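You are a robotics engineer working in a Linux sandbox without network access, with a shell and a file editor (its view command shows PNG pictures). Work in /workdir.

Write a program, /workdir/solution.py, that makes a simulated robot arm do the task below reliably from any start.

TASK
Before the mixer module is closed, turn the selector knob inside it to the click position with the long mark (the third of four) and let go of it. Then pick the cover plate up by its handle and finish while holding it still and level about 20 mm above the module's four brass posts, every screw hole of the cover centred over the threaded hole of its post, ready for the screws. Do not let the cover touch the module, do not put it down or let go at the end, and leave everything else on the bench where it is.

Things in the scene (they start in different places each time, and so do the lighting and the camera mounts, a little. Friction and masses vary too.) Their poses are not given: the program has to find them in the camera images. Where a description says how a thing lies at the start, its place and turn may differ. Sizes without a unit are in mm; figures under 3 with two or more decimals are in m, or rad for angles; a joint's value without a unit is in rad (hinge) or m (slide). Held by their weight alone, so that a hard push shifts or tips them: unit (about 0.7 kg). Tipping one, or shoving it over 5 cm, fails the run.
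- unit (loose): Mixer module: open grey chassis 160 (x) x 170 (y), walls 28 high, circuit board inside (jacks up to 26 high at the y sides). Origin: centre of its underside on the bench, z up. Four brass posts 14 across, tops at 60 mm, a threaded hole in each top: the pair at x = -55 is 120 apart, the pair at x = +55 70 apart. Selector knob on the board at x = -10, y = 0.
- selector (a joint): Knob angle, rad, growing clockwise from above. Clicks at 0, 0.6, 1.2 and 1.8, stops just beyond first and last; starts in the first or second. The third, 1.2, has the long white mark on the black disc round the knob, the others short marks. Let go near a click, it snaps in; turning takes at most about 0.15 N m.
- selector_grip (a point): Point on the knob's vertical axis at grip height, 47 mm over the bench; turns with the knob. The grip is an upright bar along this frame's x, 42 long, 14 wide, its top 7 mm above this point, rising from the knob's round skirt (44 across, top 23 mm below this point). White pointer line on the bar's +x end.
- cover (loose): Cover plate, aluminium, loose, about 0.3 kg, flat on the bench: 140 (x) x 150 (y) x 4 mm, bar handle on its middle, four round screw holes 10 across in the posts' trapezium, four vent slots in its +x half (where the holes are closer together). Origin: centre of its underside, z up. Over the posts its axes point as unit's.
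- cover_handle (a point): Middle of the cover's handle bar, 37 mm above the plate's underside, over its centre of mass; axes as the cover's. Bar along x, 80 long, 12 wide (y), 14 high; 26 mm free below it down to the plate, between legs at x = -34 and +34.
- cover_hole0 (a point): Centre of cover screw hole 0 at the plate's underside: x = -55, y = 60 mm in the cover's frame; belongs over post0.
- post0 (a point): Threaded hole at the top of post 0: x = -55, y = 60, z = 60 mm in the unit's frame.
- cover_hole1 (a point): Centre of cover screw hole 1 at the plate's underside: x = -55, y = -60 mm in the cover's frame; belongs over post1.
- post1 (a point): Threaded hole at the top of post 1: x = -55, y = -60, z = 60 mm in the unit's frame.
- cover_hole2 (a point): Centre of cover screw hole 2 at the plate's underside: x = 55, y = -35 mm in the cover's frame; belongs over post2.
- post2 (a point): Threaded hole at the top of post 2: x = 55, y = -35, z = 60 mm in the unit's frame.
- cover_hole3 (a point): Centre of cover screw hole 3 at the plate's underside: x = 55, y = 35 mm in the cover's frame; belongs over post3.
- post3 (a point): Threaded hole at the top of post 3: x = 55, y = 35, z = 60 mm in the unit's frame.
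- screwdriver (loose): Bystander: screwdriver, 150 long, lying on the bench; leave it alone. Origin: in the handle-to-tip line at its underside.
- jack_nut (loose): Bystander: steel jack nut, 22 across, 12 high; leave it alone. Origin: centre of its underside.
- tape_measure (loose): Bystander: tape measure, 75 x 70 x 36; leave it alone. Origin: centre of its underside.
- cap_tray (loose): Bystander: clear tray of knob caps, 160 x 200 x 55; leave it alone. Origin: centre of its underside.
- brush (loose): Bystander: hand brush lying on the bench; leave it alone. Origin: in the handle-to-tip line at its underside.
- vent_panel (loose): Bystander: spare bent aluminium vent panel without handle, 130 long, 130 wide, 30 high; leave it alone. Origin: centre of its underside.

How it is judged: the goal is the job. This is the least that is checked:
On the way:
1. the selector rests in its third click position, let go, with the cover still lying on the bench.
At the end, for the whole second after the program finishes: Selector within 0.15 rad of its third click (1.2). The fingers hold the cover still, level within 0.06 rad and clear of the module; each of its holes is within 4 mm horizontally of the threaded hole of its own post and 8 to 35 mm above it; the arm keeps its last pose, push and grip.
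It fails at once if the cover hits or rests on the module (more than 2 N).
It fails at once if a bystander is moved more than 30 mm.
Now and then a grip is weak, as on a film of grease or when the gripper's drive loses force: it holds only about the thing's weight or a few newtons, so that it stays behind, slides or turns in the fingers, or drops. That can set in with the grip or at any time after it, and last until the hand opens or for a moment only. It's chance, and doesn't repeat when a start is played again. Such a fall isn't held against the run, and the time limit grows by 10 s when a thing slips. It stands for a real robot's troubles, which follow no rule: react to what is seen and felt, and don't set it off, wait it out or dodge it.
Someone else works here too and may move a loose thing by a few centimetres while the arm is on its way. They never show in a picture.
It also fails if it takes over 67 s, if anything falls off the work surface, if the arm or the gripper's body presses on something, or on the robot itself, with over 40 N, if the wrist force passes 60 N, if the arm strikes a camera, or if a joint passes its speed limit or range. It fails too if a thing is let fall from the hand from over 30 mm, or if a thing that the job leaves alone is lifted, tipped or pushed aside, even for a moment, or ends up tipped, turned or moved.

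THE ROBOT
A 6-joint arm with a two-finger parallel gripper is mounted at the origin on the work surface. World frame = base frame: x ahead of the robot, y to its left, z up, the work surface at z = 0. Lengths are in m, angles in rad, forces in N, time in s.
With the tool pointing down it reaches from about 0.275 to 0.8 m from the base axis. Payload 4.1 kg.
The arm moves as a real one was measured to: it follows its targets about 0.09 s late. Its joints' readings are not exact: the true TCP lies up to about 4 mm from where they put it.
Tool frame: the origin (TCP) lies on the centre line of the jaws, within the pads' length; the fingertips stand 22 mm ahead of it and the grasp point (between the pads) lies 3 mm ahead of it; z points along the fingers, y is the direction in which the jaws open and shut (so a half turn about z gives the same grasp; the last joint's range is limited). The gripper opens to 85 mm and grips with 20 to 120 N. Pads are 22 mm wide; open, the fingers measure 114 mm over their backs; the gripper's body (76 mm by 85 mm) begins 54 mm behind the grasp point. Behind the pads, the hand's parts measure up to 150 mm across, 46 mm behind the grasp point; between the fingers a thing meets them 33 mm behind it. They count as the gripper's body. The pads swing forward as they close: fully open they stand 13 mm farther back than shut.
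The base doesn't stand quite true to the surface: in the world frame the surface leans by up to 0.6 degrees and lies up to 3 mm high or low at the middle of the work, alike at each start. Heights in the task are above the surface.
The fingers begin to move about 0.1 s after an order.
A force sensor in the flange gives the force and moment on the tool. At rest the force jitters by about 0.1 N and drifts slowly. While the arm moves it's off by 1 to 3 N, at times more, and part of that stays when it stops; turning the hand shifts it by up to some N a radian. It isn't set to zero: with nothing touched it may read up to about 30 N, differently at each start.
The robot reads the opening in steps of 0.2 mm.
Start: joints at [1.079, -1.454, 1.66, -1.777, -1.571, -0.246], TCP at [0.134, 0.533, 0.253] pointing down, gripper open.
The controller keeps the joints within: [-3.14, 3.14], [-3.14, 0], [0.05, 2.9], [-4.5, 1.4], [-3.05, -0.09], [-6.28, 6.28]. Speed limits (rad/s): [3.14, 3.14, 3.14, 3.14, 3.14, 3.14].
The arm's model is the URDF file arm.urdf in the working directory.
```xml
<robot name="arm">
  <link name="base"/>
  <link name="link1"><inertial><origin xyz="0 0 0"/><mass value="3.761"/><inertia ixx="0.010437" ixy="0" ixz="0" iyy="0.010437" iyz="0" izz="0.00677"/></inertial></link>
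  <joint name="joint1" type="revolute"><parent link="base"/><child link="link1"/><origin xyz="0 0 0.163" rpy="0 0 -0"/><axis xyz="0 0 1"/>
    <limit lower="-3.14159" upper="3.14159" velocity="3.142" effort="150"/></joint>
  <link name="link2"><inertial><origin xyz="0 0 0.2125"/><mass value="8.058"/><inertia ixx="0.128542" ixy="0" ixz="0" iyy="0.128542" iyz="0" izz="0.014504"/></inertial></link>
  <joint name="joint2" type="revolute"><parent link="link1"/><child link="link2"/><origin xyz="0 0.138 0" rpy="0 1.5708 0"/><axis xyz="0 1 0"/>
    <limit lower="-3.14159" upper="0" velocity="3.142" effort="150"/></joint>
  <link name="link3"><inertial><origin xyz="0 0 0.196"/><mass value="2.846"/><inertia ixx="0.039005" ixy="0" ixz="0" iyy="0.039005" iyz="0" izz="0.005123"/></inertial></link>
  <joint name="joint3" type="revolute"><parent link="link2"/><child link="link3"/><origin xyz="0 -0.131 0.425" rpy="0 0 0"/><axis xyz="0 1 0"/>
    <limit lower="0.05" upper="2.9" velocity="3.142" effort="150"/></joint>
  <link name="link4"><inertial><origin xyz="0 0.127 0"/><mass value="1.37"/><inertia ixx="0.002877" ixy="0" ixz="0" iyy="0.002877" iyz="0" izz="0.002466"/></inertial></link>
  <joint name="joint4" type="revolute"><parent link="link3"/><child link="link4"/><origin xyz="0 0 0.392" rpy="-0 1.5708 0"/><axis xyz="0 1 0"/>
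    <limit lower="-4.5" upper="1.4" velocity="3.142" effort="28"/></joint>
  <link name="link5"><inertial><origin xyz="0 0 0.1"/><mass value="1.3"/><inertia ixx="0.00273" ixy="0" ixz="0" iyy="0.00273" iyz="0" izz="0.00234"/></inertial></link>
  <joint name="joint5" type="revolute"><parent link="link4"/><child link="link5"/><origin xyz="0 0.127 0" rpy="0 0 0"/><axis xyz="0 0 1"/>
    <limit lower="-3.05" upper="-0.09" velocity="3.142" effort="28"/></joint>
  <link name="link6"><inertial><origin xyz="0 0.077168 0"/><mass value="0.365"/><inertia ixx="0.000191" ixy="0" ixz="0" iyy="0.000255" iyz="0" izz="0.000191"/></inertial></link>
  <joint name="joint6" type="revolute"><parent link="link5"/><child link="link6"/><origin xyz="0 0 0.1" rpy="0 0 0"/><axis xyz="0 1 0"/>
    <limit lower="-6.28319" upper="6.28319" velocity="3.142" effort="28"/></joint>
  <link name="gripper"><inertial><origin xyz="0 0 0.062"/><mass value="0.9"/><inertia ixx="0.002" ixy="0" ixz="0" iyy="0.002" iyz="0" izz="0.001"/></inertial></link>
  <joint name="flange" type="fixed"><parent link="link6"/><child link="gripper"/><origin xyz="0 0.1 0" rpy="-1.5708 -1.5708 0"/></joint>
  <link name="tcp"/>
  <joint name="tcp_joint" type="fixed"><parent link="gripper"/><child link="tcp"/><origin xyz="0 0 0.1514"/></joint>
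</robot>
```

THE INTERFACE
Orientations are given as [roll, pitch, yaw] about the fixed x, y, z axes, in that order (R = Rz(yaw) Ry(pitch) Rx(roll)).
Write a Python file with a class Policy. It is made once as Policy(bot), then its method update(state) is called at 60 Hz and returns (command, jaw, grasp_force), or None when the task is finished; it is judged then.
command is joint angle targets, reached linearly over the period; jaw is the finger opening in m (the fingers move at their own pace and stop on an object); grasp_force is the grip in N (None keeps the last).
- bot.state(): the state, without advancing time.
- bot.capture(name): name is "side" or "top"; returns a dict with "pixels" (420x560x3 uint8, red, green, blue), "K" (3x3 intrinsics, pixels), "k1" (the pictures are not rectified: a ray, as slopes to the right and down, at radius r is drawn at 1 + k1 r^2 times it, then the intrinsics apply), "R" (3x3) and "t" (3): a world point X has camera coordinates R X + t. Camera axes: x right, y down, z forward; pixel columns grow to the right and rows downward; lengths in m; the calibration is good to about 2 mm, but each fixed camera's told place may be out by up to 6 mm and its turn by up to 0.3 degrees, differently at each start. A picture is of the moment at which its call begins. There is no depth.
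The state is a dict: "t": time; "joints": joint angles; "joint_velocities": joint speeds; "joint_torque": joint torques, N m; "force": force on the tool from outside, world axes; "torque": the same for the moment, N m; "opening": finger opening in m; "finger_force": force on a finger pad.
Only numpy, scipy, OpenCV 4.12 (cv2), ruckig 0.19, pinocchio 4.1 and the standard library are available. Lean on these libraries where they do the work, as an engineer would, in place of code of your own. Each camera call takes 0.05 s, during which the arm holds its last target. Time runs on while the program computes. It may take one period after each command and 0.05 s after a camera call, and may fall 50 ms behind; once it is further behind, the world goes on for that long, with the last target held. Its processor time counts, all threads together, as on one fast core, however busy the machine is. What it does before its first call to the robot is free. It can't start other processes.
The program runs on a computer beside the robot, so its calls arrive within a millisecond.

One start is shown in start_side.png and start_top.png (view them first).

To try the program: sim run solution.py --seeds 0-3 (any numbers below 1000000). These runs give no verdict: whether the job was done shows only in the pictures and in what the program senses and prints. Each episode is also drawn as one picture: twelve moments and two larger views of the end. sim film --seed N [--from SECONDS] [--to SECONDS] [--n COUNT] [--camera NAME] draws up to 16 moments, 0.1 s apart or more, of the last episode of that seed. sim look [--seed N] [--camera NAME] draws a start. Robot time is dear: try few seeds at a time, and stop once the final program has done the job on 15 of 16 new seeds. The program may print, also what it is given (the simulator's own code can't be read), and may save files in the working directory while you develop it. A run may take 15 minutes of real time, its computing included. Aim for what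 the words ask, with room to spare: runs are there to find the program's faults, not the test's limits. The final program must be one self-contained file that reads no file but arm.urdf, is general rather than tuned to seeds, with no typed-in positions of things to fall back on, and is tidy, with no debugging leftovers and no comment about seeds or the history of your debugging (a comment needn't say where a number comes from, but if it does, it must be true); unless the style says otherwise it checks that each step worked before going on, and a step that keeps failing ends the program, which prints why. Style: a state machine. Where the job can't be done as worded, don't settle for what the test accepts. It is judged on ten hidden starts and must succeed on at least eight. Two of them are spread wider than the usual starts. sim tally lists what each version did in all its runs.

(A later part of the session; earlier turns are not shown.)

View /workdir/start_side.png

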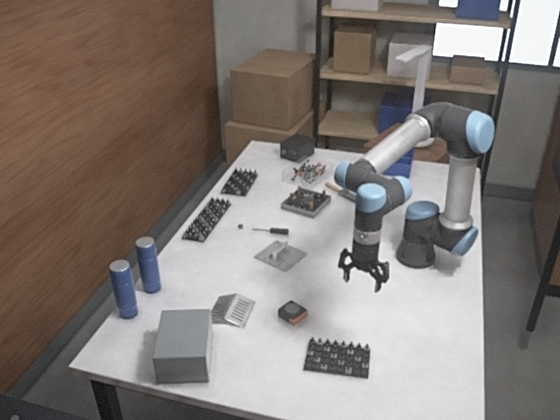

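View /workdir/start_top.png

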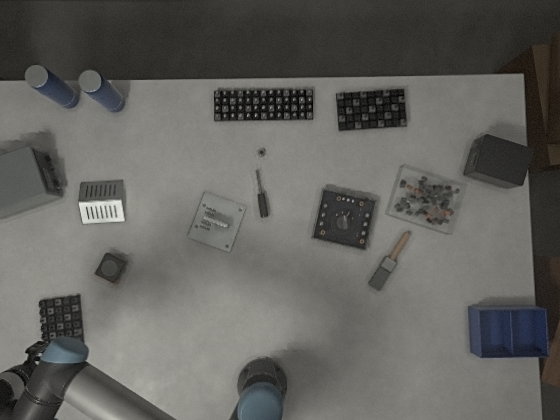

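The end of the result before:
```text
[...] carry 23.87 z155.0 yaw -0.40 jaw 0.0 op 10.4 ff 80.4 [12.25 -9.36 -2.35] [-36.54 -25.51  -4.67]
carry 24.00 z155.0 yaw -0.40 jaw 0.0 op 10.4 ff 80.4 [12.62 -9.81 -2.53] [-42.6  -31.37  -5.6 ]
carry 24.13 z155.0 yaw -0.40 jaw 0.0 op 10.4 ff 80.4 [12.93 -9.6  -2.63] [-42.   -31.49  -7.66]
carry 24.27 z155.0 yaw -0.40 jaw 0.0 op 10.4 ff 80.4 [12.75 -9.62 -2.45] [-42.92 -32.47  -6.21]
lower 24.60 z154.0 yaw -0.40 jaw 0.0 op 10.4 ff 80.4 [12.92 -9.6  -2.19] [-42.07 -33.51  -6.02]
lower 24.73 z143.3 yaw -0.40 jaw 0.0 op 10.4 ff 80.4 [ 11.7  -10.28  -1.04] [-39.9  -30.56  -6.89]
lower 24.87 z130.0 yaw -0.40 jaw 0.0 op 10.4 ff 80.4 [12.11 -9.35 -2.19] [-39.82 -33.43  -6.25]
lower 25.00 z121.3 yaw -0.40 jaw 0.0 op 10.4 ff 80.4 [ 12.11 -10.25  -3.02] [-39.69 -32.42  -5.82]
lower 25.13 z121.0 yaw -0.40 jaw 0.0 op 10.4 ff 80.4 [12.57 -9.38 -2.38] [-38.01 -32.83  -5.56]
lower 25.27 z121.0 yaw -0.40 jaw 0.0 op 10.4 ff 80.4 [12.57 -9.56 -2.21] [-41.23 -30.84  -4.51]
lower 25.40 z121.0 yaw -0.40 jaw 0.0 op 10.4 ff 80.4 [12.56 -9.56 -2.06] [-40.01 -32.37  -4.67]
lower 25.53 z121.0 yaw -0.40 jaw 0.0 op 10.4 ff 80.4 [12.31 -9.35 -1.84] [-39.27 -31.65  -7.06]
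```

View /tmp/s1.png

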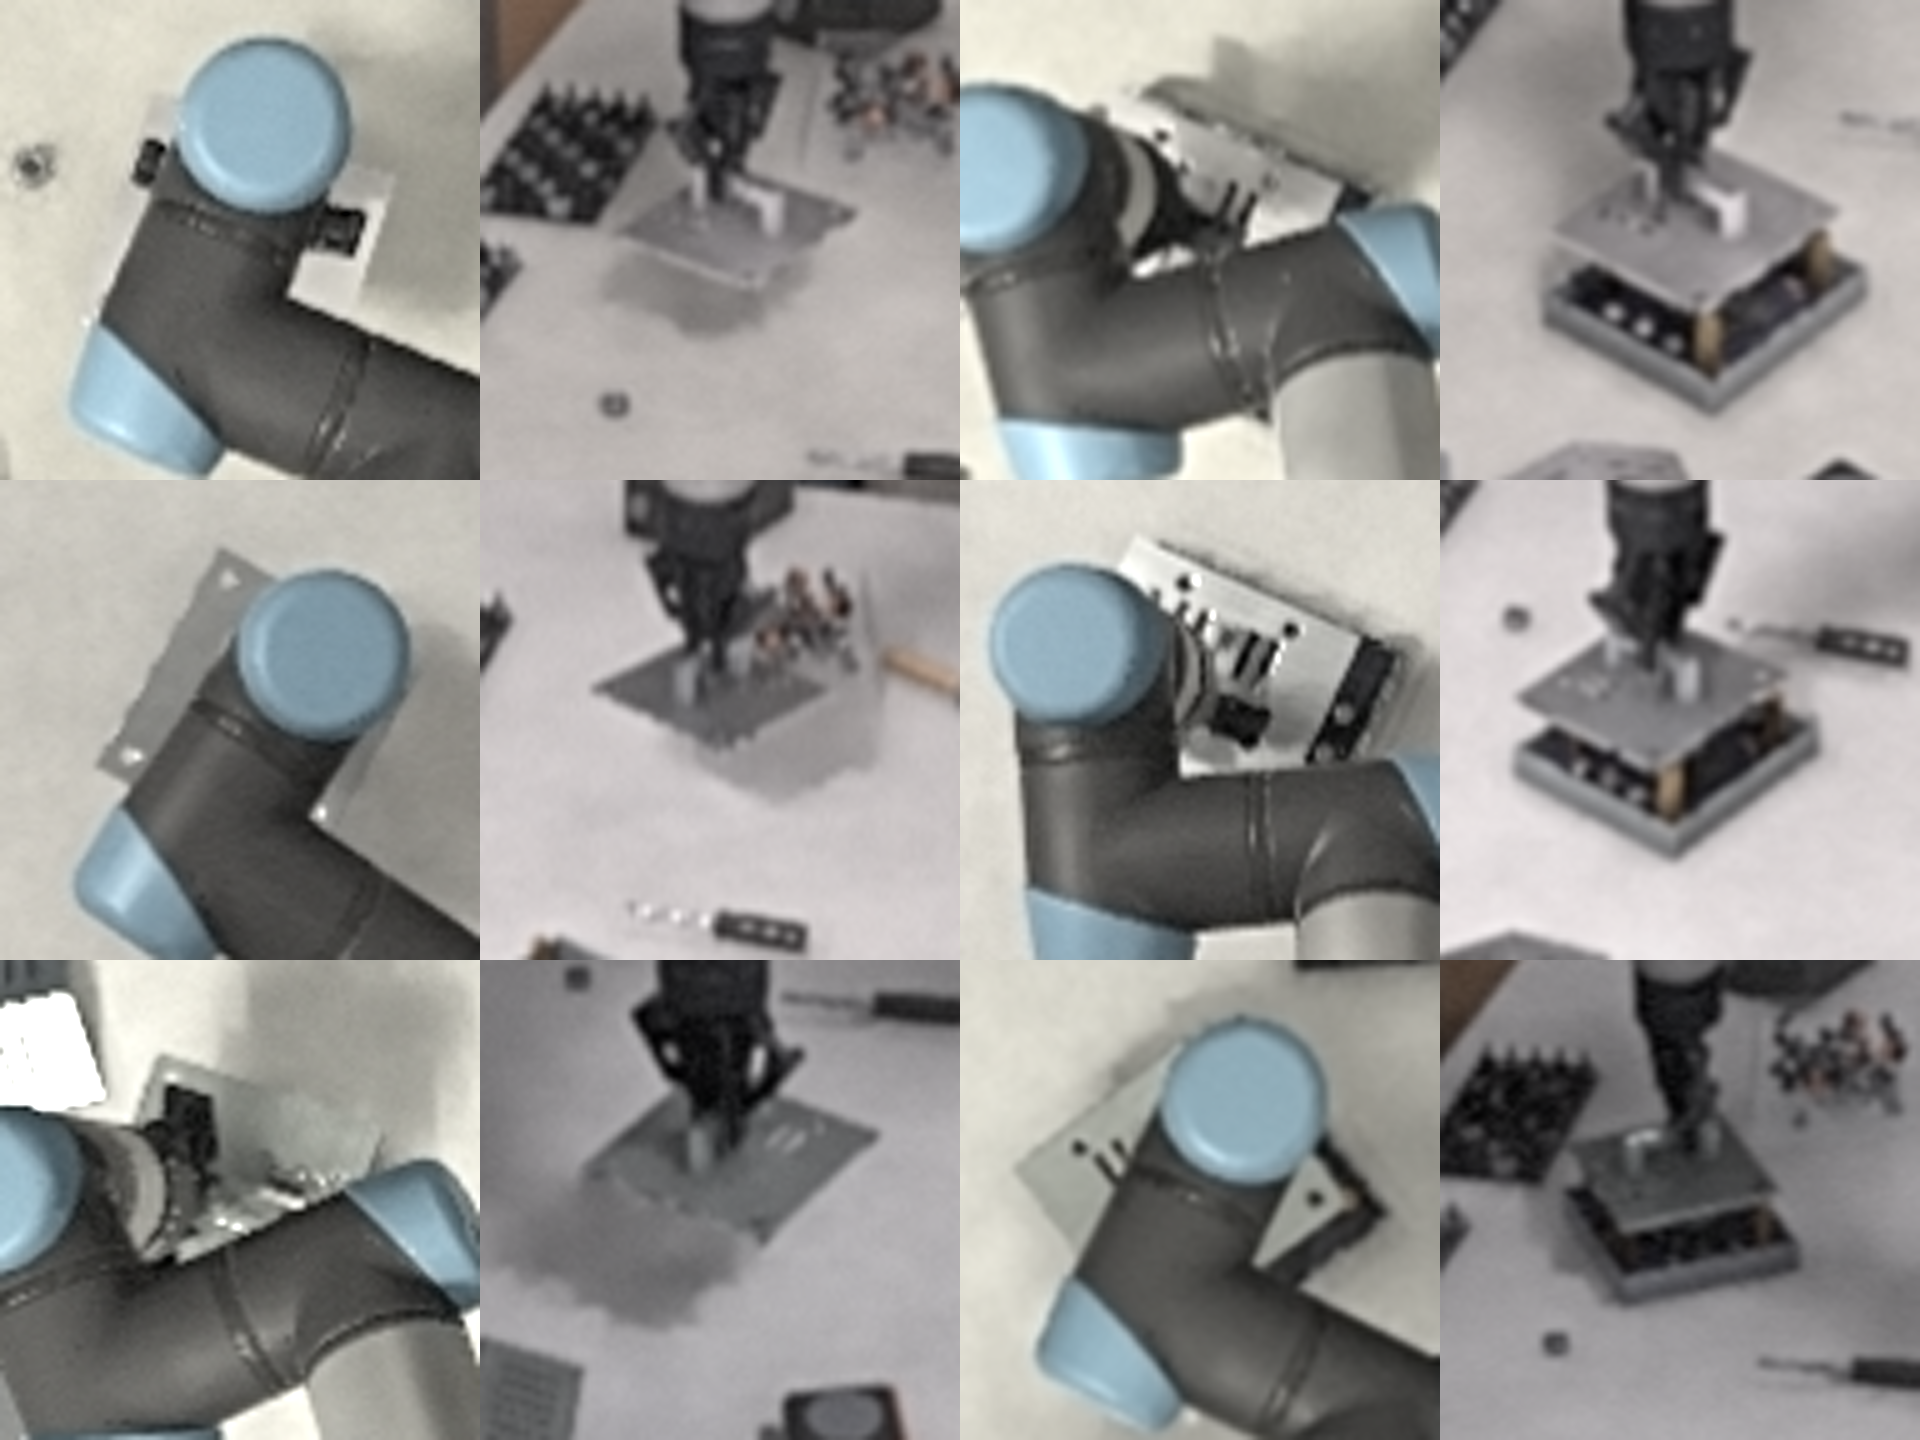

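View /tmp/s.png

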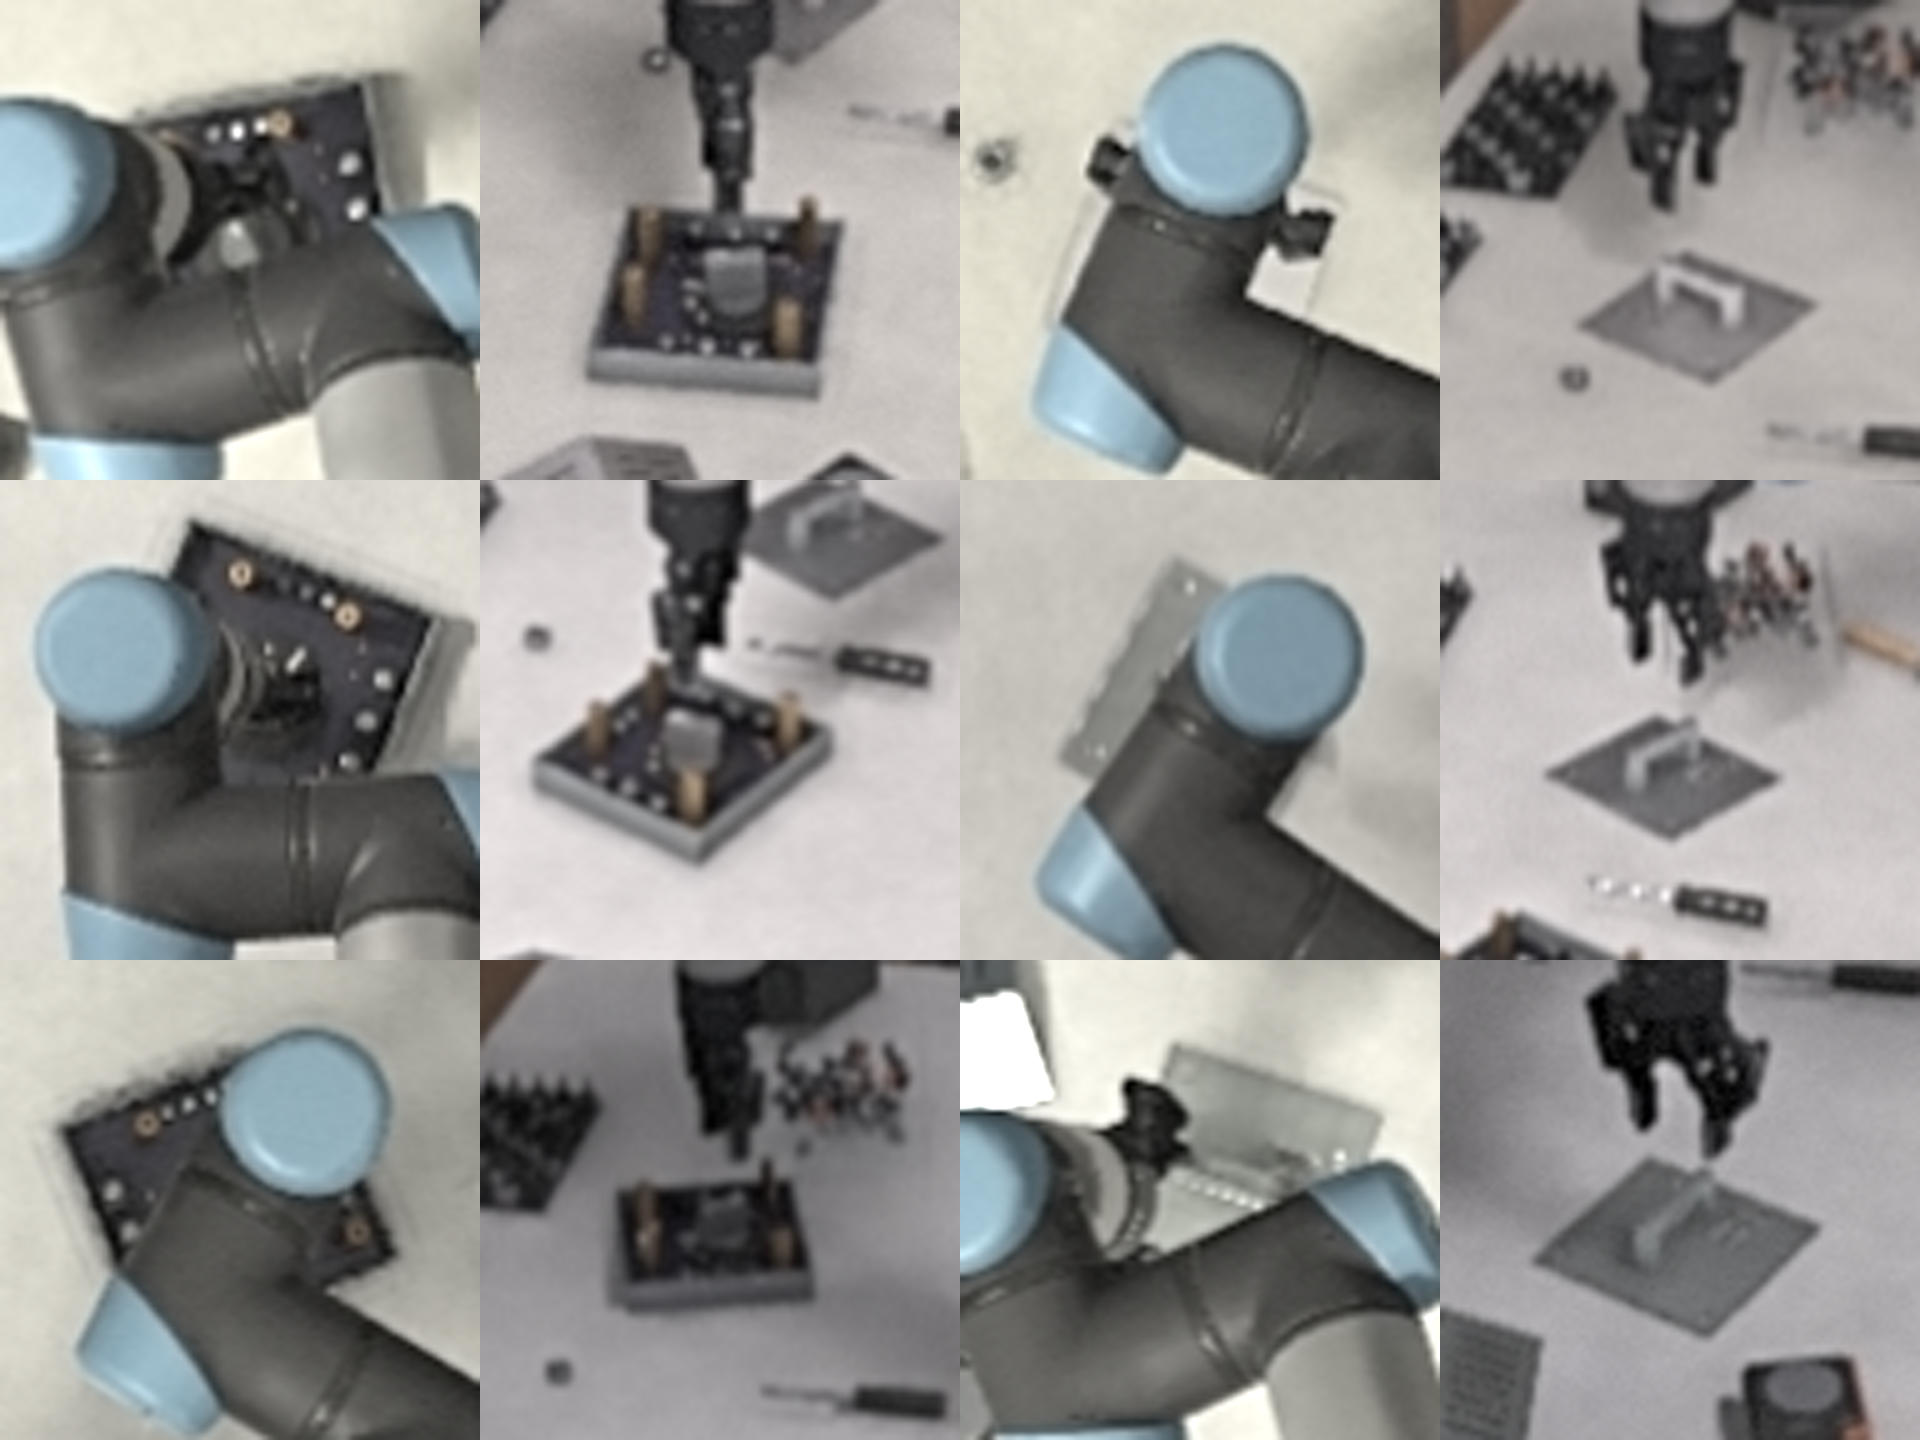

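```bash
cd /workdir; cat > solution.py <<'E'
"""Set the mixer module's selector, then hold the cover plate ready over the module's posts.

The top camera finds the module and the cover. Feeling the knob with the fingers ties the
camera's coordinates to the arm's. Both cameras then steer the held cover over the posts.

Planar poses are (x, y, yaw), hand poses (x, y, z, yaw) with the tool pointing down, and
plate poses (x, y, z, yaw, pitch). Units are m, rad, N and s.
"""
from collections import Counter

import cv2
import numpy as np
import pinocchio as pin
import ruckig
from scipy import ndimage, optimize

cv2.setNumThreads(1)

PERIOD = 1 / 60

# The module, in its own frame.
POSTS = np.array([[-55, 60], [-55, -60], [55, -35], [55, 35]]) * 1e-3
POST_TOP = 0.060
UNIT_HALF = np.array([0.080, 0.085])
WALL_TOP = 0.028
KNOB_AXIS = np.array([-0.010, 0.0])
KNOB_TOP = 0.054
KNOB_WIDTH, KNOB_LENGTH = 0.014, 0.042
CLICKS = 0.9 - 0.6 * np.arange(4)  # pointer headings, anticlockwise from the module's x axis
WANTED_CLICK = CLICKS[2]

# The cover, in its own frame. Its screw holes lie as the posts do.
PLATE_HALF = np.array([0.070, 0.075])
PLATE_TOP = 0.004
HANDLE_WIDTH = 0.012
SLOTS = np.array([[x, y] for x in (21, 31, 41) for y in (-31, 31)]) * 1e-3
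PLAIN = np.array([[x, side * y] for side in (-1, 1)
                  for x, y in ((55, 60), (25, 60), (0, 60), (-25, 60), (-55, 35), (-30, 40))]) * 1e-3

# How the job is done. Heights are those of the TCP.
WORK_AREA = ((0.15, 0.90), (-0.62, 0.62))
VANTAGE_Z = 0.19
HOVER_Z = 0.13
KNOB_GRIP_Z = 0.055
HANDLE_GRIP_Z = 0.038
CARRY_GAP, FINAL_GAP = 0.045, 0.020  # from the post tops to the plate's underside
APPROACH_OPENING = 0.052
LIGHT_GRIP, KNOB_GRIP, COVER_GRIP = 20.0, 50.0, 70.0
KNOB_PRESS = 16.0  # keeps the loose module from turning with its knob
MOVED = 0.006
MAX_TRIES = 4

# Speed and acceleration limits of the TCP.
FAST, LADEN, CAREFUL = (0.6, 1.6), (0.4, 1.0), (0.05, 0.6)


# ---------------------------------------------------------------- geometry

def wrap(angle, period=2 * np.pi):
    return (angle + period / 2) % period - period / 2


def direction(angle):
    return np.array([np.cos(angle), np.sin(angle)])


def place(pose, points):
    """Points (..., 2) of a body, in the world, for one planar pose or for each of many."""
    points = np.asarray(points)
    x, y, yaw = (np.reshape(v, np.shape(v) + (1,) * (points.ndim - 1)) for v in np.asarray(pose).T)
    c, s = np.cos(yaw), np.sin(yaw)
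    return np.stack([x + c * points[..., 0] - s * points[..., 1],
                     y + s * points[..., 0] + c * points[..., 1]], -1)


def place_3d(plate, points):
    return points @ pin.rpy.rpyToMatrix(0.0, plate[4], plate[3]).T + plate[:3]


def at_height(xy, z):
    return np.concatenate([xy, np.broadcast_to(z, xy.shape[:-1])[..., None]], -1)


def grid(*axes):
    return np.stack(np.meshgrid(*axes, indexing="ij"), -1)


def span(half, step):
    return np.arange(-round(half / step), round(half / step) + 1) * step


def square(half, step):
    return grid(span(half, step), span(half, step))


def outline(half, count):
    """Points along the four sides of a rectangle, and their outward normals."""
    normals = np.repeat([[1, 0], [0, 1], [-1, 0], [0, -1]], count, 0)
    along = np.tile((np.arange(count) + 0.5) / count * 1.9 - 0.95, 4)
    return (normals + along[:, None] * normals[:, ::-1]) * half, normals


def footprint(pose, z, step):
    """World points that cover the module or the plate and a rim of bench round it."""
    return at_height(place(pose, square(0.09, step).reshape(-1, 2)), z)


# ---------------------------------------------------------------- pictures

def blur(image, sigma):
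    return cv2.GaussianBlur(image, (0, 0), sigma)


def sample(image, pixels, interpolation=cv2.INTER_LINEAR):
    """Image values at (column, row) positions given as an array of any shape."""
    flat = pixels.reshape(-1, 2).astype(np.float32)
    block = np.concatenate([flat, np.zeros((-len(flat) % 512, 2), np.float32)]).reshape(-1, 512, 2)
    values = cv2.remap(image, block, None, interpolation, borderMode=cv2.BORDER_REPLICATE)
    return values.reshape(-1, *image.shape[2:])[:len(flat)].reshape(pixels.shape[:-1] + image.shape[2:])


def unobstructed(eye, points, spheres):
    """Which points are seen from the eye past the spheres (x, y, z, radius)."""
    rays = points - eye
    lengths = np.linalg.norm(rays, axis=1, keepdims=True)
    centres = spheres[:, :3] - eye
    along = rays / lengths @ centres.T
    hit = ((centres ** 2).sum(1) - along ** 2 < spheres[:, 3] ** 2) & (along < lengths)
    return ~hit.any(1)


class View:
    """The mean of a few pictures from one camera, with the spheres that the robot then filled."""

    def __init__(self, shots, spheres):
        self.K, self.R, self.t = (np.array(shots[0][key], float) for key in "KRt")
        self.k1 = shots[0]["k1"]
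        self.eye = -self.R.T @ self.t
        self.spheres = spheres
        self.rgb = np.mean([shot["pixels"] for shot in shots], 0, dtype=np.float32)
        self.grey = cv2.cvtColor(self.rgb, cv2.COLOR_RGB2GRAY)
        self.log_rgb = np.log(self.rgb + 10)

    def project(self, points):
        p = points @ self.R.T + self.t
        slopes = p[..., :2] / p[..., 2:]
        slopes *= 1 + self.k1 * (slopes ** 2).sum(-1, keepdims=True)
        return slopes * np.diag(self.K)[:2] + self.K[:2, 2]

    def read(self, image, xy, z):
        return sample(image, self.project(at_height(xy, z)), cv2.INTER_CUBIC)

    def sees(self, points):
        return unobstructed(self.eye, points, self.spheres)


def work_grid(step):
    return grid(*(np.arange(low, high, step) for low, high in WORK_AREA))


def peaks(score, size, count):
    cells = np.argwhere(score == ndimage.maximum_filter(score, size))
    return [tuple(cell) for cell in cells[np.argsort(-score[tuple(cells.T)])[:count]]]


def best_pose(score, centre, reach, step, turn, turn_step):
    """The best planar pose on a grid round the centre, and its score."""
    poses = centre + grid(span(reach, step), span(reach, step), span(turn, turn_step)).reshape(-1, 3)
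    values = score(poses)
    return poses[values.argmax()], values.max()


# ---------------------------------------------------------------- things on the bench

def find_unit(top):
    """The module's planar pose, or None: a dark patch with four brass spots laid out as the posts."""
    cells = work_grid(0.005)
    grey = top.read(top.grey, cells, WALL_TOP)
    dark = blur((grey < 0.65 * np.median(grey)).astype(np.float32), 9)
    warmth = top.log_rgb[..., 0] - top.log_rgb[..., 2]
    brass = blur(warmth, 1.3) - blur(warmth, 5)

    def score(poses):
        values = sample(brass, top.project(at_height(place(poses, POSTS), POST_TOP)))
        return values.min(-1) + values.mean(-1)

    guesses = [best_pose(score, np.r_[cells[cell], 0], 0.024, 0.004, np.pi, 0.07) for cell in peaks(dark, 15, 6)]
    guess, brassiness = max(guesses, key=lambda found: found[1])
    pose, match = fit_posts(top, guess)
    return pose if brassiness > 0.08 and match > 0.4 else None


def fit_posts(top, guess):
    """Refine the module's pose on the post tops, bright rings round dark holes."""
    step = 0.0005
    radius = np.linalg.norm(square(0.007, step), axis=-1)
    disc = (radius <= 0.007).astype(np.float32)
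    ring = np.exp(-0.5 * ((radius - 0.0048) / 0.002) ** 2).astype(np.float32)
    red = top.rgb[..., 0].copy()
    centres = place(guess, POSTS)
    matches = [cv2.matchTemplate(top.read(red, centre + square(0.026, step), POST_TOP), ring,
                                 cv2.TM_CCOEFF_NORMED, mask=disc) for centre in centres]

    def score(poses):
        cells = (place(poses, POSTS) - centres) / step + len(matches[0]) // 2
        return np.mean([sample(match, cells[:, i, ::-1]) for i, match in enumerate(matches)], 0)

    pose, _ = best_pose(score, guess, 0.014, 0.001, 0.08, 0.01)
    return best_pose(score, pose, 0.001, 0.0001, 0.012, 0.001)


def read_selector(top, unit):
    """Heading of the knob's white pointer line in the module's frame, or None."""
    headings = span(1.2, 0.02)
    poses = np.c_[np.tile(place(unit, KNOB_AXIS), (len(headings), 1)), unit[2] + headings]
    lines = grid(np.arange(0.006, 0.019, 0.001), [-0.0045, 0, 0.0045])
    grey = top.read(top.grey, place(poses, lines), KNOB_TOP)
    ridge = (grey[..., 1] - grey[..., ::2].max(-1)).mean(1)
    return headings[ridge.argmax()] if ridge.max() > 10 else None


def square_candidates(top, z):
    """Planar poses, up to a quarter turn, at which straight edges form a square of the plate's size."""
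    step, pad = 0.005, 25
    cells = work_grid(step / 2)
    flat = blur(top.read(top.log_rgb, cells, z), 0.7)
    gx, gy = (cv2.Sobel(flat, cv2.CV_32F, *order, scale=1 / 8) for order in ((0, 1), (1, 0)))
    xx, yy, xy = (gx * gx).sum(2), (gy * gy).sum(2), (gx * gy).sum(2)
    cos2, sin2 = (blur(part / (xx + yy + 0.02 ** 2), 1.0)[::2, ::2] for part in (xx - yy, 2 * xy))
    rows, columns = cos2.shape
    side = np.c_[np.full(14, PLATE_HALF.mean()), np.linspace(-0.065, 0.065, 14)]
    yaws = np.arange(0, np.pi / 2, np.pi / 48, dtype=np.float32)
    scores = []
    for yaw in yaws:
        facing = np.pad(cos2 * np.cos(2 * yaw) + sin2 * np.sin(2 * yaw), pad)
        sides = []
        for quarter in range(4):
            shifts = np.rint(place([0, 0, yaw + quarter * np.pi / 2], side) / step).astype(int) + pad
            sides.append((-1) ** quarter * sum(facing[i:i + rows, j:j + columns] for i, j in shifts))
        scores.append(np.mean(sides, 0) + np.min(sides, 0))
    scores = np.array(scores)
    return [np.r_[cells[2 * i, 2 * j], yaws[scores[:, i, j].argmax()]] for i, j in peaks(scores.max(0), 9, 10)]


def fit_lying_plate(top, guess, z):
    """The best (pose, score) near a guess: sharp outline, holes and slots in place, plain elsewhere."""
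    step = 0.001
    flat = top.read(top.log_rgb, place(guess, square(0.11, step)), z)
    edges = []
    for axis in (0, 1):
        slope = ndimage.uniform_filter1d(np.gradient(blur(flat, 1.0), axis=axis), 13, axis=1 - axis)
        energy = blur((slope ** 2).sum(2), 2.2)
        edges.append(np.sqrt(energy / (energy + 0.015 ** 2)))
    grey = flat.mean(2)
    detail = np.sqrt(blur((blur(grey, 1.0) - blur(grey, 4.0)) ** 2, 2.5))
    detail /= detail + 0.02
    points, normals = outline(PLATE_HALF, 12)

    def mean_at(image, poses, body_points):
        return sample(image, (place(poses, body_points) / step + len(flat) // 2)[..., ::-1]).mean(-1)

    fits = []
    for quarter in (0, 1):
        def sharpness(poses):
            return np.mean([mean_at(edges[axis ^ quarter], poses, points[normals[:, axis] != 0])
                            for axis in (0, 1)], 0)

        pose, _ = best_pose(sharpness, np.array([0, 0, quarter * np.pi / 2]), 0.012, 0.002, 0.1, 0.02)
        pose, sharp = best_pose(sharpness, pose, 0.002, 0.0005, 0.02, 0.004)
        for turned in (pose, pose + [0, 0, np.pi]):
            cuts = (mean_at(detail, turned, POSTS) + mean_at(detail, turned, SLOTS)) / 2
            score = sharp + cuts - mean_at(detail, turned, PLAIN)
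            fits.append((np.r_[place(guess, turned[:2]), wrap(guess[2] + turned[2])], score))
    return max(fits, key=lambda fit: fit[1])


def find_cover(top, z):
    """The planar pose of the cover lying with its underside at height z, or None."""
    fits = [fit_lying_plate(top, guess, z + PLATE_TOP) for guess in square_candidates(top, z + PLATE_TOP)]
    pose, score = max(fits, key=lambda fit: fit[1])
    return pose if score > 1.17 else None


def displacement(before, now, pose, z):
    """How far the thing at a planar pose has shifted between two looks, by both cameras."""
    points = footprint(pose, z, 0.004)
    shifts = square(0.048, 0.003).reshape(-1, 2)
    agreement = 0
    for old, new in zip(before, now):
        seen = points[old.sees(points) & new.sees(points)]
        if len(seen) < 100:
            continue
        old_detail, new_detail = (blur(log, 0.8) - blur(log, 3) for log in (np.log(v.grey + 10) for v in (old, new)))
        centre = seen.mean(0)
        pixel_shifts = old.project(centre + at_height(shifts, 0.0)) - old.project(centre)
        pixels = old.project(seen)
        a, b = sample(old_detail, pixels - pixel_shifts[:, None]), sample(new_detail, pixels)
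        agreement += len(seen) * (a @ b) / np.linalg.norm(a, axis=1) / np.linalg.norm(b)
    return np.linalg.norm(shifts[np.argmax(agreement)])


#FIT#
# ---------------------------------------------------------------- the arm

class Arm:
    """Kinematics, and the stream of hand targets that ruckig makes in cylindrical coordinates."""

    # Frame, the two ends of a capsule in it, and the capsule's radius.
    CAPSULES = (
        ("link2", (0, 0, 0), (0, 0, 0.425), 0.065),
        ("link3", (0, 0.131, 0), (0, 0, 0), 0.070),
        ("link3", (0, 0, 0), (0, 0, 0.392), 0.047),
        ("link4", (0, -0.025, 0), (0, 0.127, 0), 0.047),
        ("link5", (0, 0, -0.025), (0, 0, 0.1), 0.047),
        ("link6", (0, -0.035, 0), (0, 0.165, 0), 0.047),
        ("tcp", (0, -0.050, -0.055), (0, 0.050, -0.055), 0.024),
        ("tcp", (0, -0.045, -0.050), (0, -0.012, 0.010), 0.017),
        ("tcp", (0, 0.045, -0.050), (0, 0.012, 0.010), 0.017),
    )

    def __init__(self):
        self.model = pin.buildModelFromUrdf("arm.urdf")
        self.data = self.model.createData()
        self.tcp = self.model.getFrameId("tcp")
        self.generator = ruckig.Ruckig(4, PERIOD)
        self.motion, self.output = ruckig.InputParameter(4), ruckig.OutputParameter(4)
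        self.motion.synchronization = ruckig.Synchronization.Phase
        self.joints = self.hand = None

    def start_at(self, joints):
        self.joints = np.array(joints)
        pin.framesForwardKinematics(self.model, self.data, self.joints)
        tcp = self.data.oMf[self.tcp]
        self.hand = np.r_[tcp.translation, np.arctan2(tcp.rotation[1, 0], tcp.rotation[0, 0])]
        self.motion.current_position = self.cylindrical(self.hand)

    @staticmethod
    def cylindrical(hand):
        return [np.hypot(hand[0], hand[1]), np.arctan2(hand[1], hand[0]), hand[2], hand[3]]

    def solve(self, hand):
        """Joint angles for a hand pose, by Newton steps from the present target."""
        rotation = pin.rpy.rpyToMatrix(np.pi, 0.0, hand[3])
        joints = self.joints
        for _ in range(30):
            jacobian = pin.computeFrameJacobian(self.model, self.data, joints, self.tcp, pin.LOCAL_WORLD_ALIGNED)
            tcp = pin.updateFramePlacement(self.model, self.data, self.tcp)
            error = np.r_[hand[:3] - tcp.translation, pin.log3(rotation @ tcp.rotation.T)]
            if np.abs(error).max() < 1e-6:
                break
            step = np.linalg.solve(jacobian, error)
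            joints = joints + step / max(1.0, np.abs(step).max() / 0.4)
        return joints

    def aim(self, hand, pace):
        speed, acceleration = pace
        self.motion.control_interface = ruckig.ControlInterface.Position
        self.motion.target_position = self.cylindrical(hand)
        self.motion.max_velocity = [speed, 2 * speed, speed, 1.6]
        self.motion.max_acceleration = [acceleration, 2 * acceleration, acceleration, 5.0]
        self.motion.max_jerk = [12.0, 24.0, 12.0, 35.0]

    def brake(self):
        self.motion.control_interface = ruckig.ControlInterface.Velocity

    def advance(self):
        """Move the target on by one period; True once it has come to rest."""
        result = self.generator.update(self.motion, self.output)
        self.output.pass_to_input(self.motion)
        radius, bearing, z, yaw = self.output.new_position
        self.hand = np.r_[radius * direction(bearing), z, yaw]
        self.joints = self.solve(self.hand)
        return result == ruckig.Result.Finished

    def spheres(self, joints, laden):
        """Spheres (x, y, z, radius) that fill the arm and, if laden, the plate in its hand."""
        pin.framesForwardKinematics(self.model, self.data, joints)
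        parts = [(frame, np.linspace(a, b, 2 + int(2 * np.linalg.norm(np.subtract(a, b)) / radius)), radius)
                 for frame, a, b, radius in self.CAPSULES]
        if laden:
            parts.append(("tcp", at_height(square(0.064, 0.016).reshape(-1, 2), HANDLE_GRIP_Z), 0.018))
        spheres = []
        for frame, centres, radius in parts:
            link = self.data.oMf[self.model.getFrameId(frame)]
            spheres.append(np.c_[centres @ link.rotation.T + link.translation, np.full(len(centres), radius)])
        return np.concatenate(spheres)


# ---------------------------------------------------------------- the state machine

class GiveUp(Exception):
    """A step has failed too often."""


class Policy:
    """Each state is a generator that yields once per control period and returns the next state.

    survey -> reach_knob -> feel_knob -> turn_knob -> survey -> reach_cover -> pick_cover
    -> carry -> align. A failed step leads back to survey, by way of put_back if the cover is
    in the hand; a module that is moved during the carry leads to relocate_unit.
    """

    def __init__(self, bot):
        self.arm = Arm()
        self.bot = bot
        self.sensed = bot.state()
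        self.arm.start_at(self.sensed["joints"])
        self.jaw, self.grip = APPROACH_OPENING, LIGHT_GRIP
        self.failures = Counter()
        self.reference = None  # the last clear (top, side) views
        self.unit = self.cover = None  # planar poses in the top camera's coordinates
        self.selector = None  # the pointer's heading in the module's frame
        self.cover_z = 0.0  # height of what the cover lies on
        self.offset = None  # arm's (x, y) less the top camera's, once felt
        self.pick = None  # hand pose at which the cover was gripped
        self.machine = self.run()

    def update(self, state):
        self.sensed = state
        try:
            next(self.machine)
        except StopIteration:
            return None
        return self.arm.joints, self.jaw, self.grip

    def run(self):
        state = self.survey
        try:
            while state:
                state = yield from state()
        except GiveUp as reason:
            self.report(f"giving up: {reason}")

    def report(self, text):
        print(f"{self.sensed['t']:5.1f} s  {text}")

    def failed(self, reason, next_state):
        self.failures[reason] += 1
        if self.failures[reason] >= MAX_TRIES:
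            raise GiveUp(f"{reason}, {MAX_TRIES} times")
        self.report(reason)
        return next_state

    # ---- states

    def survey(self):
        """Find the module, the selector's position and the cover, from where the arm hides neither."""
        if self.reference:
            yield from self.stand_clear([thing for thing in (self.unit, self.cover) if thing is not None])
        self.reference = top, side = self.look(3)
        unit, cover = find_unit(top), find_cover(top, 0.0)
        self.unit = self.unit if unit is None else unit
        self.cover = self.cover if cover is None else cover
        if unit is None or cover is None:
            return self.failed("the module or the cover was not found", self.survey)
        if not all(view.sees(footprint(thing, 0.0, 0.03)).mean() > 0.9
                   for view in (top, side) for thing in (unit, cover)):
            return self.failed("the arm was in the view", self.survey)
        self.selector = read_selector(top, unit)
        if self.selector is None:
            return self.failed("the selector's pointer was not seen", self.survey)
        self.report(f"module at {unit.round(4)}, cover at {cover.round(4)}, "
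                    f"selector at {CLICKS[0] - self.selector:.2f}")
        if abs(self.selector - WANTED_CLICK) < 0.15 and self.offset is not None:
            return self.reach_cover
        if self.offset is not None:
            return self.failed("the selector is not in its third click", self.reach_knob)
        return self.reach_knob

    def reach_knob(self):
        nearest = CLICKS[np.abs(CLICKS - self.selector).argmin()]
        if abs(nearest - self.selector) < 0.15:
            self.selector = nearest
        arrived = yield from self.reach(self.unit, WALL_TOP, place(self.unit, KNOB_AXIS),
                                        self.unit[2] + self.selector, KNOB_GRIP_Z)
        if not arrived:
            return self.failed("the knob was not where it had been seen", self.survey)
        return self.feel_knob if self.offset is None else self.turn_knob

    def feel_knob(self):
        """Centre the hand on the knob's bar, across and along, and so learn the camera's offset."""
        if (yield from self.centre_on(KNOB_WIDTH, then_open=0.072)):
            yield from self.shift(yaw=-np.pi / 2)
            if (yield from self.centre_on(KNOB_LENGTH, then_open=0.056)):
                yield from self.shift(yaw=np.pi / 2)
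                self.offset = self.arm.hand[:2] - place(self.unit, KNOB_AXIS)
                self.report(f"knob felt {(self.offset * 1e3).round(1)} mm from where it was seen")
                return self.turn_knob
        yield from self.withdraw()
        return self.failed("the fingers did not find the knob", self.survey)

    def turn_knob(self):
        """Grip the knob, press the module onto the bench, turn, let go. The next survey checks the click."""
        rest = yield from self.resting_force()
        gripped = yield from self.close_on(KNOB_WIDTH, KNOB_GRIP)
        if gripped:
            goal = self.arm.hand.copy()
            gripped = yield from self.press(goal, rest)
        if gripped:
            goal[3] += WANTED_CLICK - self.selector
            yield from self.press(goal, rest)
        yield from self.withdraw()
        return self.survey if gripped else self.failed("the grip on the knob did not hold", self.survey)

    def reach_cover(self):
        arrived = yield from self.reach(self.cover, self.cover_z + PLATE_TOP, self.cover[:2], self.cover[2],
                                        self.cover_z + HANDLE_GRIP_Z)
        return self.pick_cover if arrived else self.failed("the cover was not where it had been seen", self.survey)

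    def pick_cover(self):
        """Grip the handle, lift a little and check that the cover's weight has come along."""
        rest = yield from self.resting_force()
        self.pick = self.arm.hand.copy()
        if not (yield from self.close_on(HANDLE_WIDTH, COVER_GRIP)):
            yield from self.withdraw()
            return self.failed("the fingers did not get a firm grip on the handle", self.survey)
        yield from self.shift(z=0.018, pace=CAREFUL)
        weight = (rest - (yield from self.resting_force()))[2]
        self.report(f"lifted {weight:.1f} N")
        if weight < 1.2 or not self.holding():
            return self.failed("the cover did not come up with the hand", self.put_back)
        return self.carry

    def carry(self):
        z = POST_TOP + CARRY_GAP + HANDLE_GRIP_Z
        yaw = self.pick[3] + wrap(self.unit[2] - self.cover[2])
        for goal in (np.r_[self.arm.hand[:2], z, self.arm.hand[3]], np.r_[self.unit[:2] + self.offset, z, yaw]):
            if not (yield from self.move(goal, LADEN, self.holding)):
                return self.failed("the grip gave way during the carry", self.put_back)
        return self.align

#ALIGN#
    def relocate_unit(self):
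        yield from self.stand_clear([self.unit], laden=True)
        if not self.holding():
            return self.failed("the grip gave way during the carry", self.put_back)
        self.reference = self.look(2, laden=True)
        unit = find_unit(self.reference[0])
        if unit is None:
            return self.failed("the module was not found again", self.relocate_unit)
        self.unit = unit
        return self.carry

    def put_back(self):
        """If the cover is still between the fingers, set it down where it lay. Then let go."""
        if self.has_handle():
            above = np.r_[self.pick[:2], self.arm.hand[2], self.pick[3]]
            if np.linalg.norm((above - self.arm.hand)[:2]) > MOVED:
                above[2] = POST_TOP + CARRY_GAP + HANDLE_GRIP_Z
                yield from self.move(np.r_[self.arm.hand[:2], above[2], self.arm.hand[3]], LADEN, self.has_handle)
                yield from self.move(above, LADEN, self.has_handle)
                yield from self.move(self.pick + [0, 0, 0.04, 0], LADEN, self.has_handle)
        if self.has_handle():
            self.grip = LIGHT_GRIP
            yield from self.descend(self.pick[2], 12.0)
        yield from self.withdraw()
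        return self.survey

    # ---- sensing

    def look(self, frames, laden=False):
        spheres = self.arm.spheres(np.array(self.sensed["joints"]), laden)
        return tuple(View([self.bot.capture(name) for _ in range(frames)], spheres) for name in ("top", "side"))

    def resting_force(self):
        yield from self.wait(0.2)
        readings = []
        for _ in range(6):
            readings.append(self.sensed["force"])
            yield
        return np.mean(readings, 0)

    def has_handle(self):
        return HANDLE_WIDTH / 2 < self.sensed["opening"] < 2 * HANDLE_WIDTH

    def holding(self):
        return self.has_handle() and self.sensed["finger_force"] > COVER_GRIP / 2

    # ---- moves

    def wait(self, seconds):
        for _ in range(round(seconds / PERIOD)):
            yield

    def move(self, goal, pace=FAST, go_on=lambda: True):
        """Move the hand to the goal; brake and return False as soon as go_on() says no."""
        self.arm.aim(goal, pace)
        unhindered, arrived = True, False
        while not arrived:
            if unhindered and not go_on():
                unhindered = False
                self.arm.brake()
            arrived = self.arm.advance()
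            yield
        return unhindered

    def shift(self, xy=(0.0, 0.0), z=0.0, yaw=0.0, pace=FAST):
        yield from self.move(self.arm.hand + np.r_[xy, z, yaw], pace)

    def descend(self, z, force_limit):
        """Lower the hand slowly; False if something pushes back first."""
        rest = self.sensed["force"][2]
        goal = np.r_[self.arm.hand[:2], z, self.arm.hand[3]]
        return (yield from self.move(goal, CAREFUL, lambda: self.sensed["force"][2] - rest < force_limit))

    def withdraw(self):
        """Open the fingers and rise clear."""
        self.jaw = max(self.jaw, 0.036)
        yield from self.wait(0.35)
        self.grip = LIGHT_GRIP
        yield from self.shift(z=max(0.0, self.cover_z + HOVER_Z - self.arm.hand[2]))

    def stand_clear(self, things, laden=False):
        """Go to the nearest place from which the robot hides the things least from both cameras."""
        x, y, _, yaw = self.arm.hand
        points = np.concatenate([footprint(thing, 0.0, 0.04) for thing in things] or [np.zeros((1, 3))])
        points = np.concatenate([points + np.r_[0.03 * direction(a), 0] for a in np.arange(4) * np.pi / 2])

        def cost(hand):
            spheres = self.arm.spheres(self.arm.solve(hand), laden)
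            hidden = sum(1 - unobstructed(view.eye, points, spheres).mean() for view in self.reference)
            return 20 * hidden + np.hypot(hand[0] - x, hand[1] - y)

        hands = [np.r_[radius * direction(bearing), VANTAGE_Z, yaw]
                 for radius in (0.31, 0.42) for bearing in span(1.2, 0.2)]
        go_on = self.holding if laden else lambda: True
        if laden:
            yield from self.move(np.r_[x, y, POST_TOP + CARRY_GAP + HANDLE_GRIP_Z, yaw], LADEN, go_on)
        else:
            yield from self.wait(0.1)
        yield from self.move(min(hands, key=cost), LADEN if laden else FAST, go_on)
        yield from self.wait(0.2)

    def reach(self, thing, thing_z, xy, heading, grip_z):
        """Bring the open fingers round a bar, unless the thing it is on has been moved or is struck."""
        near_yaw = np.clip(self.arm.hand[3], -0.5, 0.5)
        goal = np.r_[xy, self.cover_z + HOVER_Z, near_yaw + wrap(heading - near_yaw, np.pi)]
        if self.offset is not None:
            goal[:2] += self.offset
        self.jaw = APPROACH_OPENING
        yield from self.move(goal)
        yield from self.wait(0.15)
        if displacement(self.reference, self.look(1), thing, thing_z) > MOVED:
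            return False
        yield
        if (yield from self.descend(grip_z, 8.0)):
            return True
        yield from self.move(goal)
        return False

    def centre_on(self, width, then_open):
        """Close slowly until a finger touches a bar of known width, and centre the hand on that bar."""
        rest = yield from self.resting_force()
        across = direction(self.arm.hand[3] + np.pi / 2)
        while self.sensed["finger_force"] < 0.4:
            if self.sensed["opening"] < width - 0.004:
                return False
            self.jaw = max(0.0, self.jaw - 0.025 * PERIOD)
            yield
        gap = (self.sensed["opening"] - width) / 2
        self.jaw = then_open
        push = 0.0
        for _ in range(4):
            push += (self.sensed["force"] - rest)[:2] @ across
            yield
        yield from self.shift(xy=np.sign(push) * gap * across)
        yield from self.wait(0.2)
        return True

    def close_on(self, width, force):
        """Grip; True if the fingers stop at the bar's width and reach their force."""
        self.jaw, self.grip = 0.0, force
        for _ in range(round(1.0 / PERIOD)):
            yield
            if self.sensed["finger_force"] > 0.8 * force:
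                yield from self.wait(0.1)
                return abs(self.sensed["opening"] - width) < 0.004
        return False

    def press(self, goal, rest):
        """Move to the goal while its height is adjusted to keep KNOB_PRESS on the gripped knob."""
        lowest = KNOB_GRIP_Z - 0.006
        steady = 0
        for _ in range(round(3.0 / PERIOD)):
            lack = KNOB_PRESS - (self.sensed["force"] - rest)[2]
            goal[2] = max(lowest, goal[2] - 1.5e-4 * lack * PERIOD)
            self.arm.aim(goal, CAREFUL)
            self.arm.advance()
            yield
            steady = steady + 1 if abs(self.arm.hand[3] - goal[3]) < 1e-3 and lack < KNOB_PRESS / 4 else 0
            if steady > 0.2 / PERIOD:
                return True
        return False
E
cat > dev/rec.py <<'E'

import pickle
_Base = Policy
class Policy(_Base):
    def __init__(s, bot):
        s.log=[];s.views=[];super().__init__(bot)
    def update(s, st):
        fr=s.machine.gi_yieldfrom
        s.log.append((fr.__name__ if fr else '',st,s.arm.hand.copy(),s.jaw))
        r=super().update(st)
        if r is None:
            n='data/r_%03d_%03d.pkl'%(abs(s.sensed0[0])*100,abs(s.sensed0[1])*100);print(n);pickle.dump((s.log,s.views),open(n,'wb'))
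        return r
    def look(s,frames,laden=False):
        if not s.views: s.sensed0=s.sensed['force']
        import inspect
        d={n:[s.bot.capture(n) for _ in range(frames)] for n in('top','side')}
        d.update(tag=inspect.currentframe().f_back.f_code.co_name,t=s.sensed['t'],q=np.array(s.sensed['joints']),laden=laden,pose=s.arm.hand.copy(),unit=s.unit,cover=s.cover,offset=s.offset,pick=s.pick)
        s.views.append(d);sp=s.arm.spheres(d['q'],laden)
        return tuple(View(d[n],sp) for n in('top','side'))
E
cat > dev/flip.py <<'E'
    def align(s):
        yield from s.wait(.25);v=s.look(2,True);print('unit shift',displacement(s.reference,v,s.unit,WALL_TOP))
        yield from s.shift(z=FINAL_GAP-CARRY_GAP,pace=LADEN);yield from s.wait(.3);s.look(2,True)
        yield from s.shift(yaw=-np.sign(s.arm.hand[3])*np.pi);yield from s.wait(.3);s.look(2,True)
E
cat solution.py dev/rec.py dev/flip.py > dev/run.py; sim run dev/run.py --seeds 0-3
```

```text
seed 0: ran (28.56 s, 0.62 s of it while the program computed)
  peaks (forces smoothed over 0.04 s; joint_speed as a share of its limit): {'wrist_N': 16.41, 'joint_speed': 0.51}
  printed:
      0.0 s  module at [0.5187 0.307  0.17  ], cover at [ 0.5998 -0.1067 -0.3352], selector at 0.54
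     10.3 s  knob felt [-7.2 -0.2] mm from where it was seen
     15.1 s  module at [0.5206 0.3077 0.167 ], cover at [ 0.6003 -0.1068 -0.3352], selector at 1.16
     20.9 s  lifted 2.9 N
    unit shift 0.0
    data/r_362_680.pkl
seed 1: ran (30.07 s, 0.72 s of it while the program computed)
  peaks (forces smoothed over 0.04 s; joint_speed as a share of its limit): {'wrist_N': 16.44, 'joint_speed': 0.7}
  printed:
      0.0 s  module at [ 0.6029 -0.2098  0.358 ], cover at [ 0.4619  0.3391 -1.914 ], selector at 0.56
     11.0 s  knob felt [ 6.1 -7.8] mm from where it was seen
     15.9 s  module at [ 0.6034 -0.2099  0.36  ], cover at [ 0.4621  0.338  -1.914 ], selector at 1.18
     21.7 s  lifted 3.5 N
    unit shift 0.0
    data/r_097_659.pkl
seed 2: ran (32.48 s, 1.18 s of it while the program computed)
  peaks (forces smoothed over 0.04 s; joint_speed as a share of its limit): {'wrist_N': 16.65, 'joint_speed': 0.75}; upsets: ['unit was moved 19 mm at 1.7 s']
  printed:
      0.0 s  module at [ 0.53    0.1717 -0.353 ], cover at [ 0.5305 -0.1991 -2.0744], selector at 0.60
      2.2 s  the knob was not where it had been seen
      3.6 s  module at [ 0.5466  0.1627 -0.354 ], cover at [ 0.5301 -0.1989 -2.0744], selector at 0.60
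     13.8 s  knob felt [-8.2  0.8] mm from where it was seen
     18.6 s  module at [ 0.5485  0.1625 -0.35  ], cover at [ 0.5301 -0.1989 -2.0744], selector at 1.16
     24.6 s  lifted 4.0 N
    unit shift 0.0
    data/r_027_242.pkl
seed 3: ran (32.11 s, 0.99 s of it while the program computed)
  peaks (forces smoothed over 0.04 s; joint_speed as a share of its limit): {'wrist_N': 16.62, 'joint_speed': 0.52}; upsets: ['unit was moved 25 mm at 1.5 s']
  printed:
      0.0 s  module at [ 0.6061  0.1541 -0.101 ], cover at [ 0.5563 -0.1942 -1.3504], selector at 0.60
      2.2 s  the knob was not where it had been seen
      3.6 s  module at [ 0.5934  0.1757 -0.104 ], cover at [ 0.5563 -0.1942 -1.3504], selector at 0.58
     13.9 s  knob felt [-2.   6.5] mm from where it was seen
     18.9 s  module at [ 0.5947  0.1757 -0.105 ], cover at [ 0.5563 -0.1942 -1.3504], selector at 1.16
     24.6 s  lifted 3.1 N
    unit shift 0.0
    data/r_324_006.pkl
seed 0 drawn, picture: /workdir/pics/film_20_0.png
seed 1 drawn, picture: /workdir/pics/film_20_1.png
seed 2 drawn, picture: /workdir/pics/film_20_2.png
seed 3 drawn, picture: /workdir/pics/film_20_3.png
4 run
```

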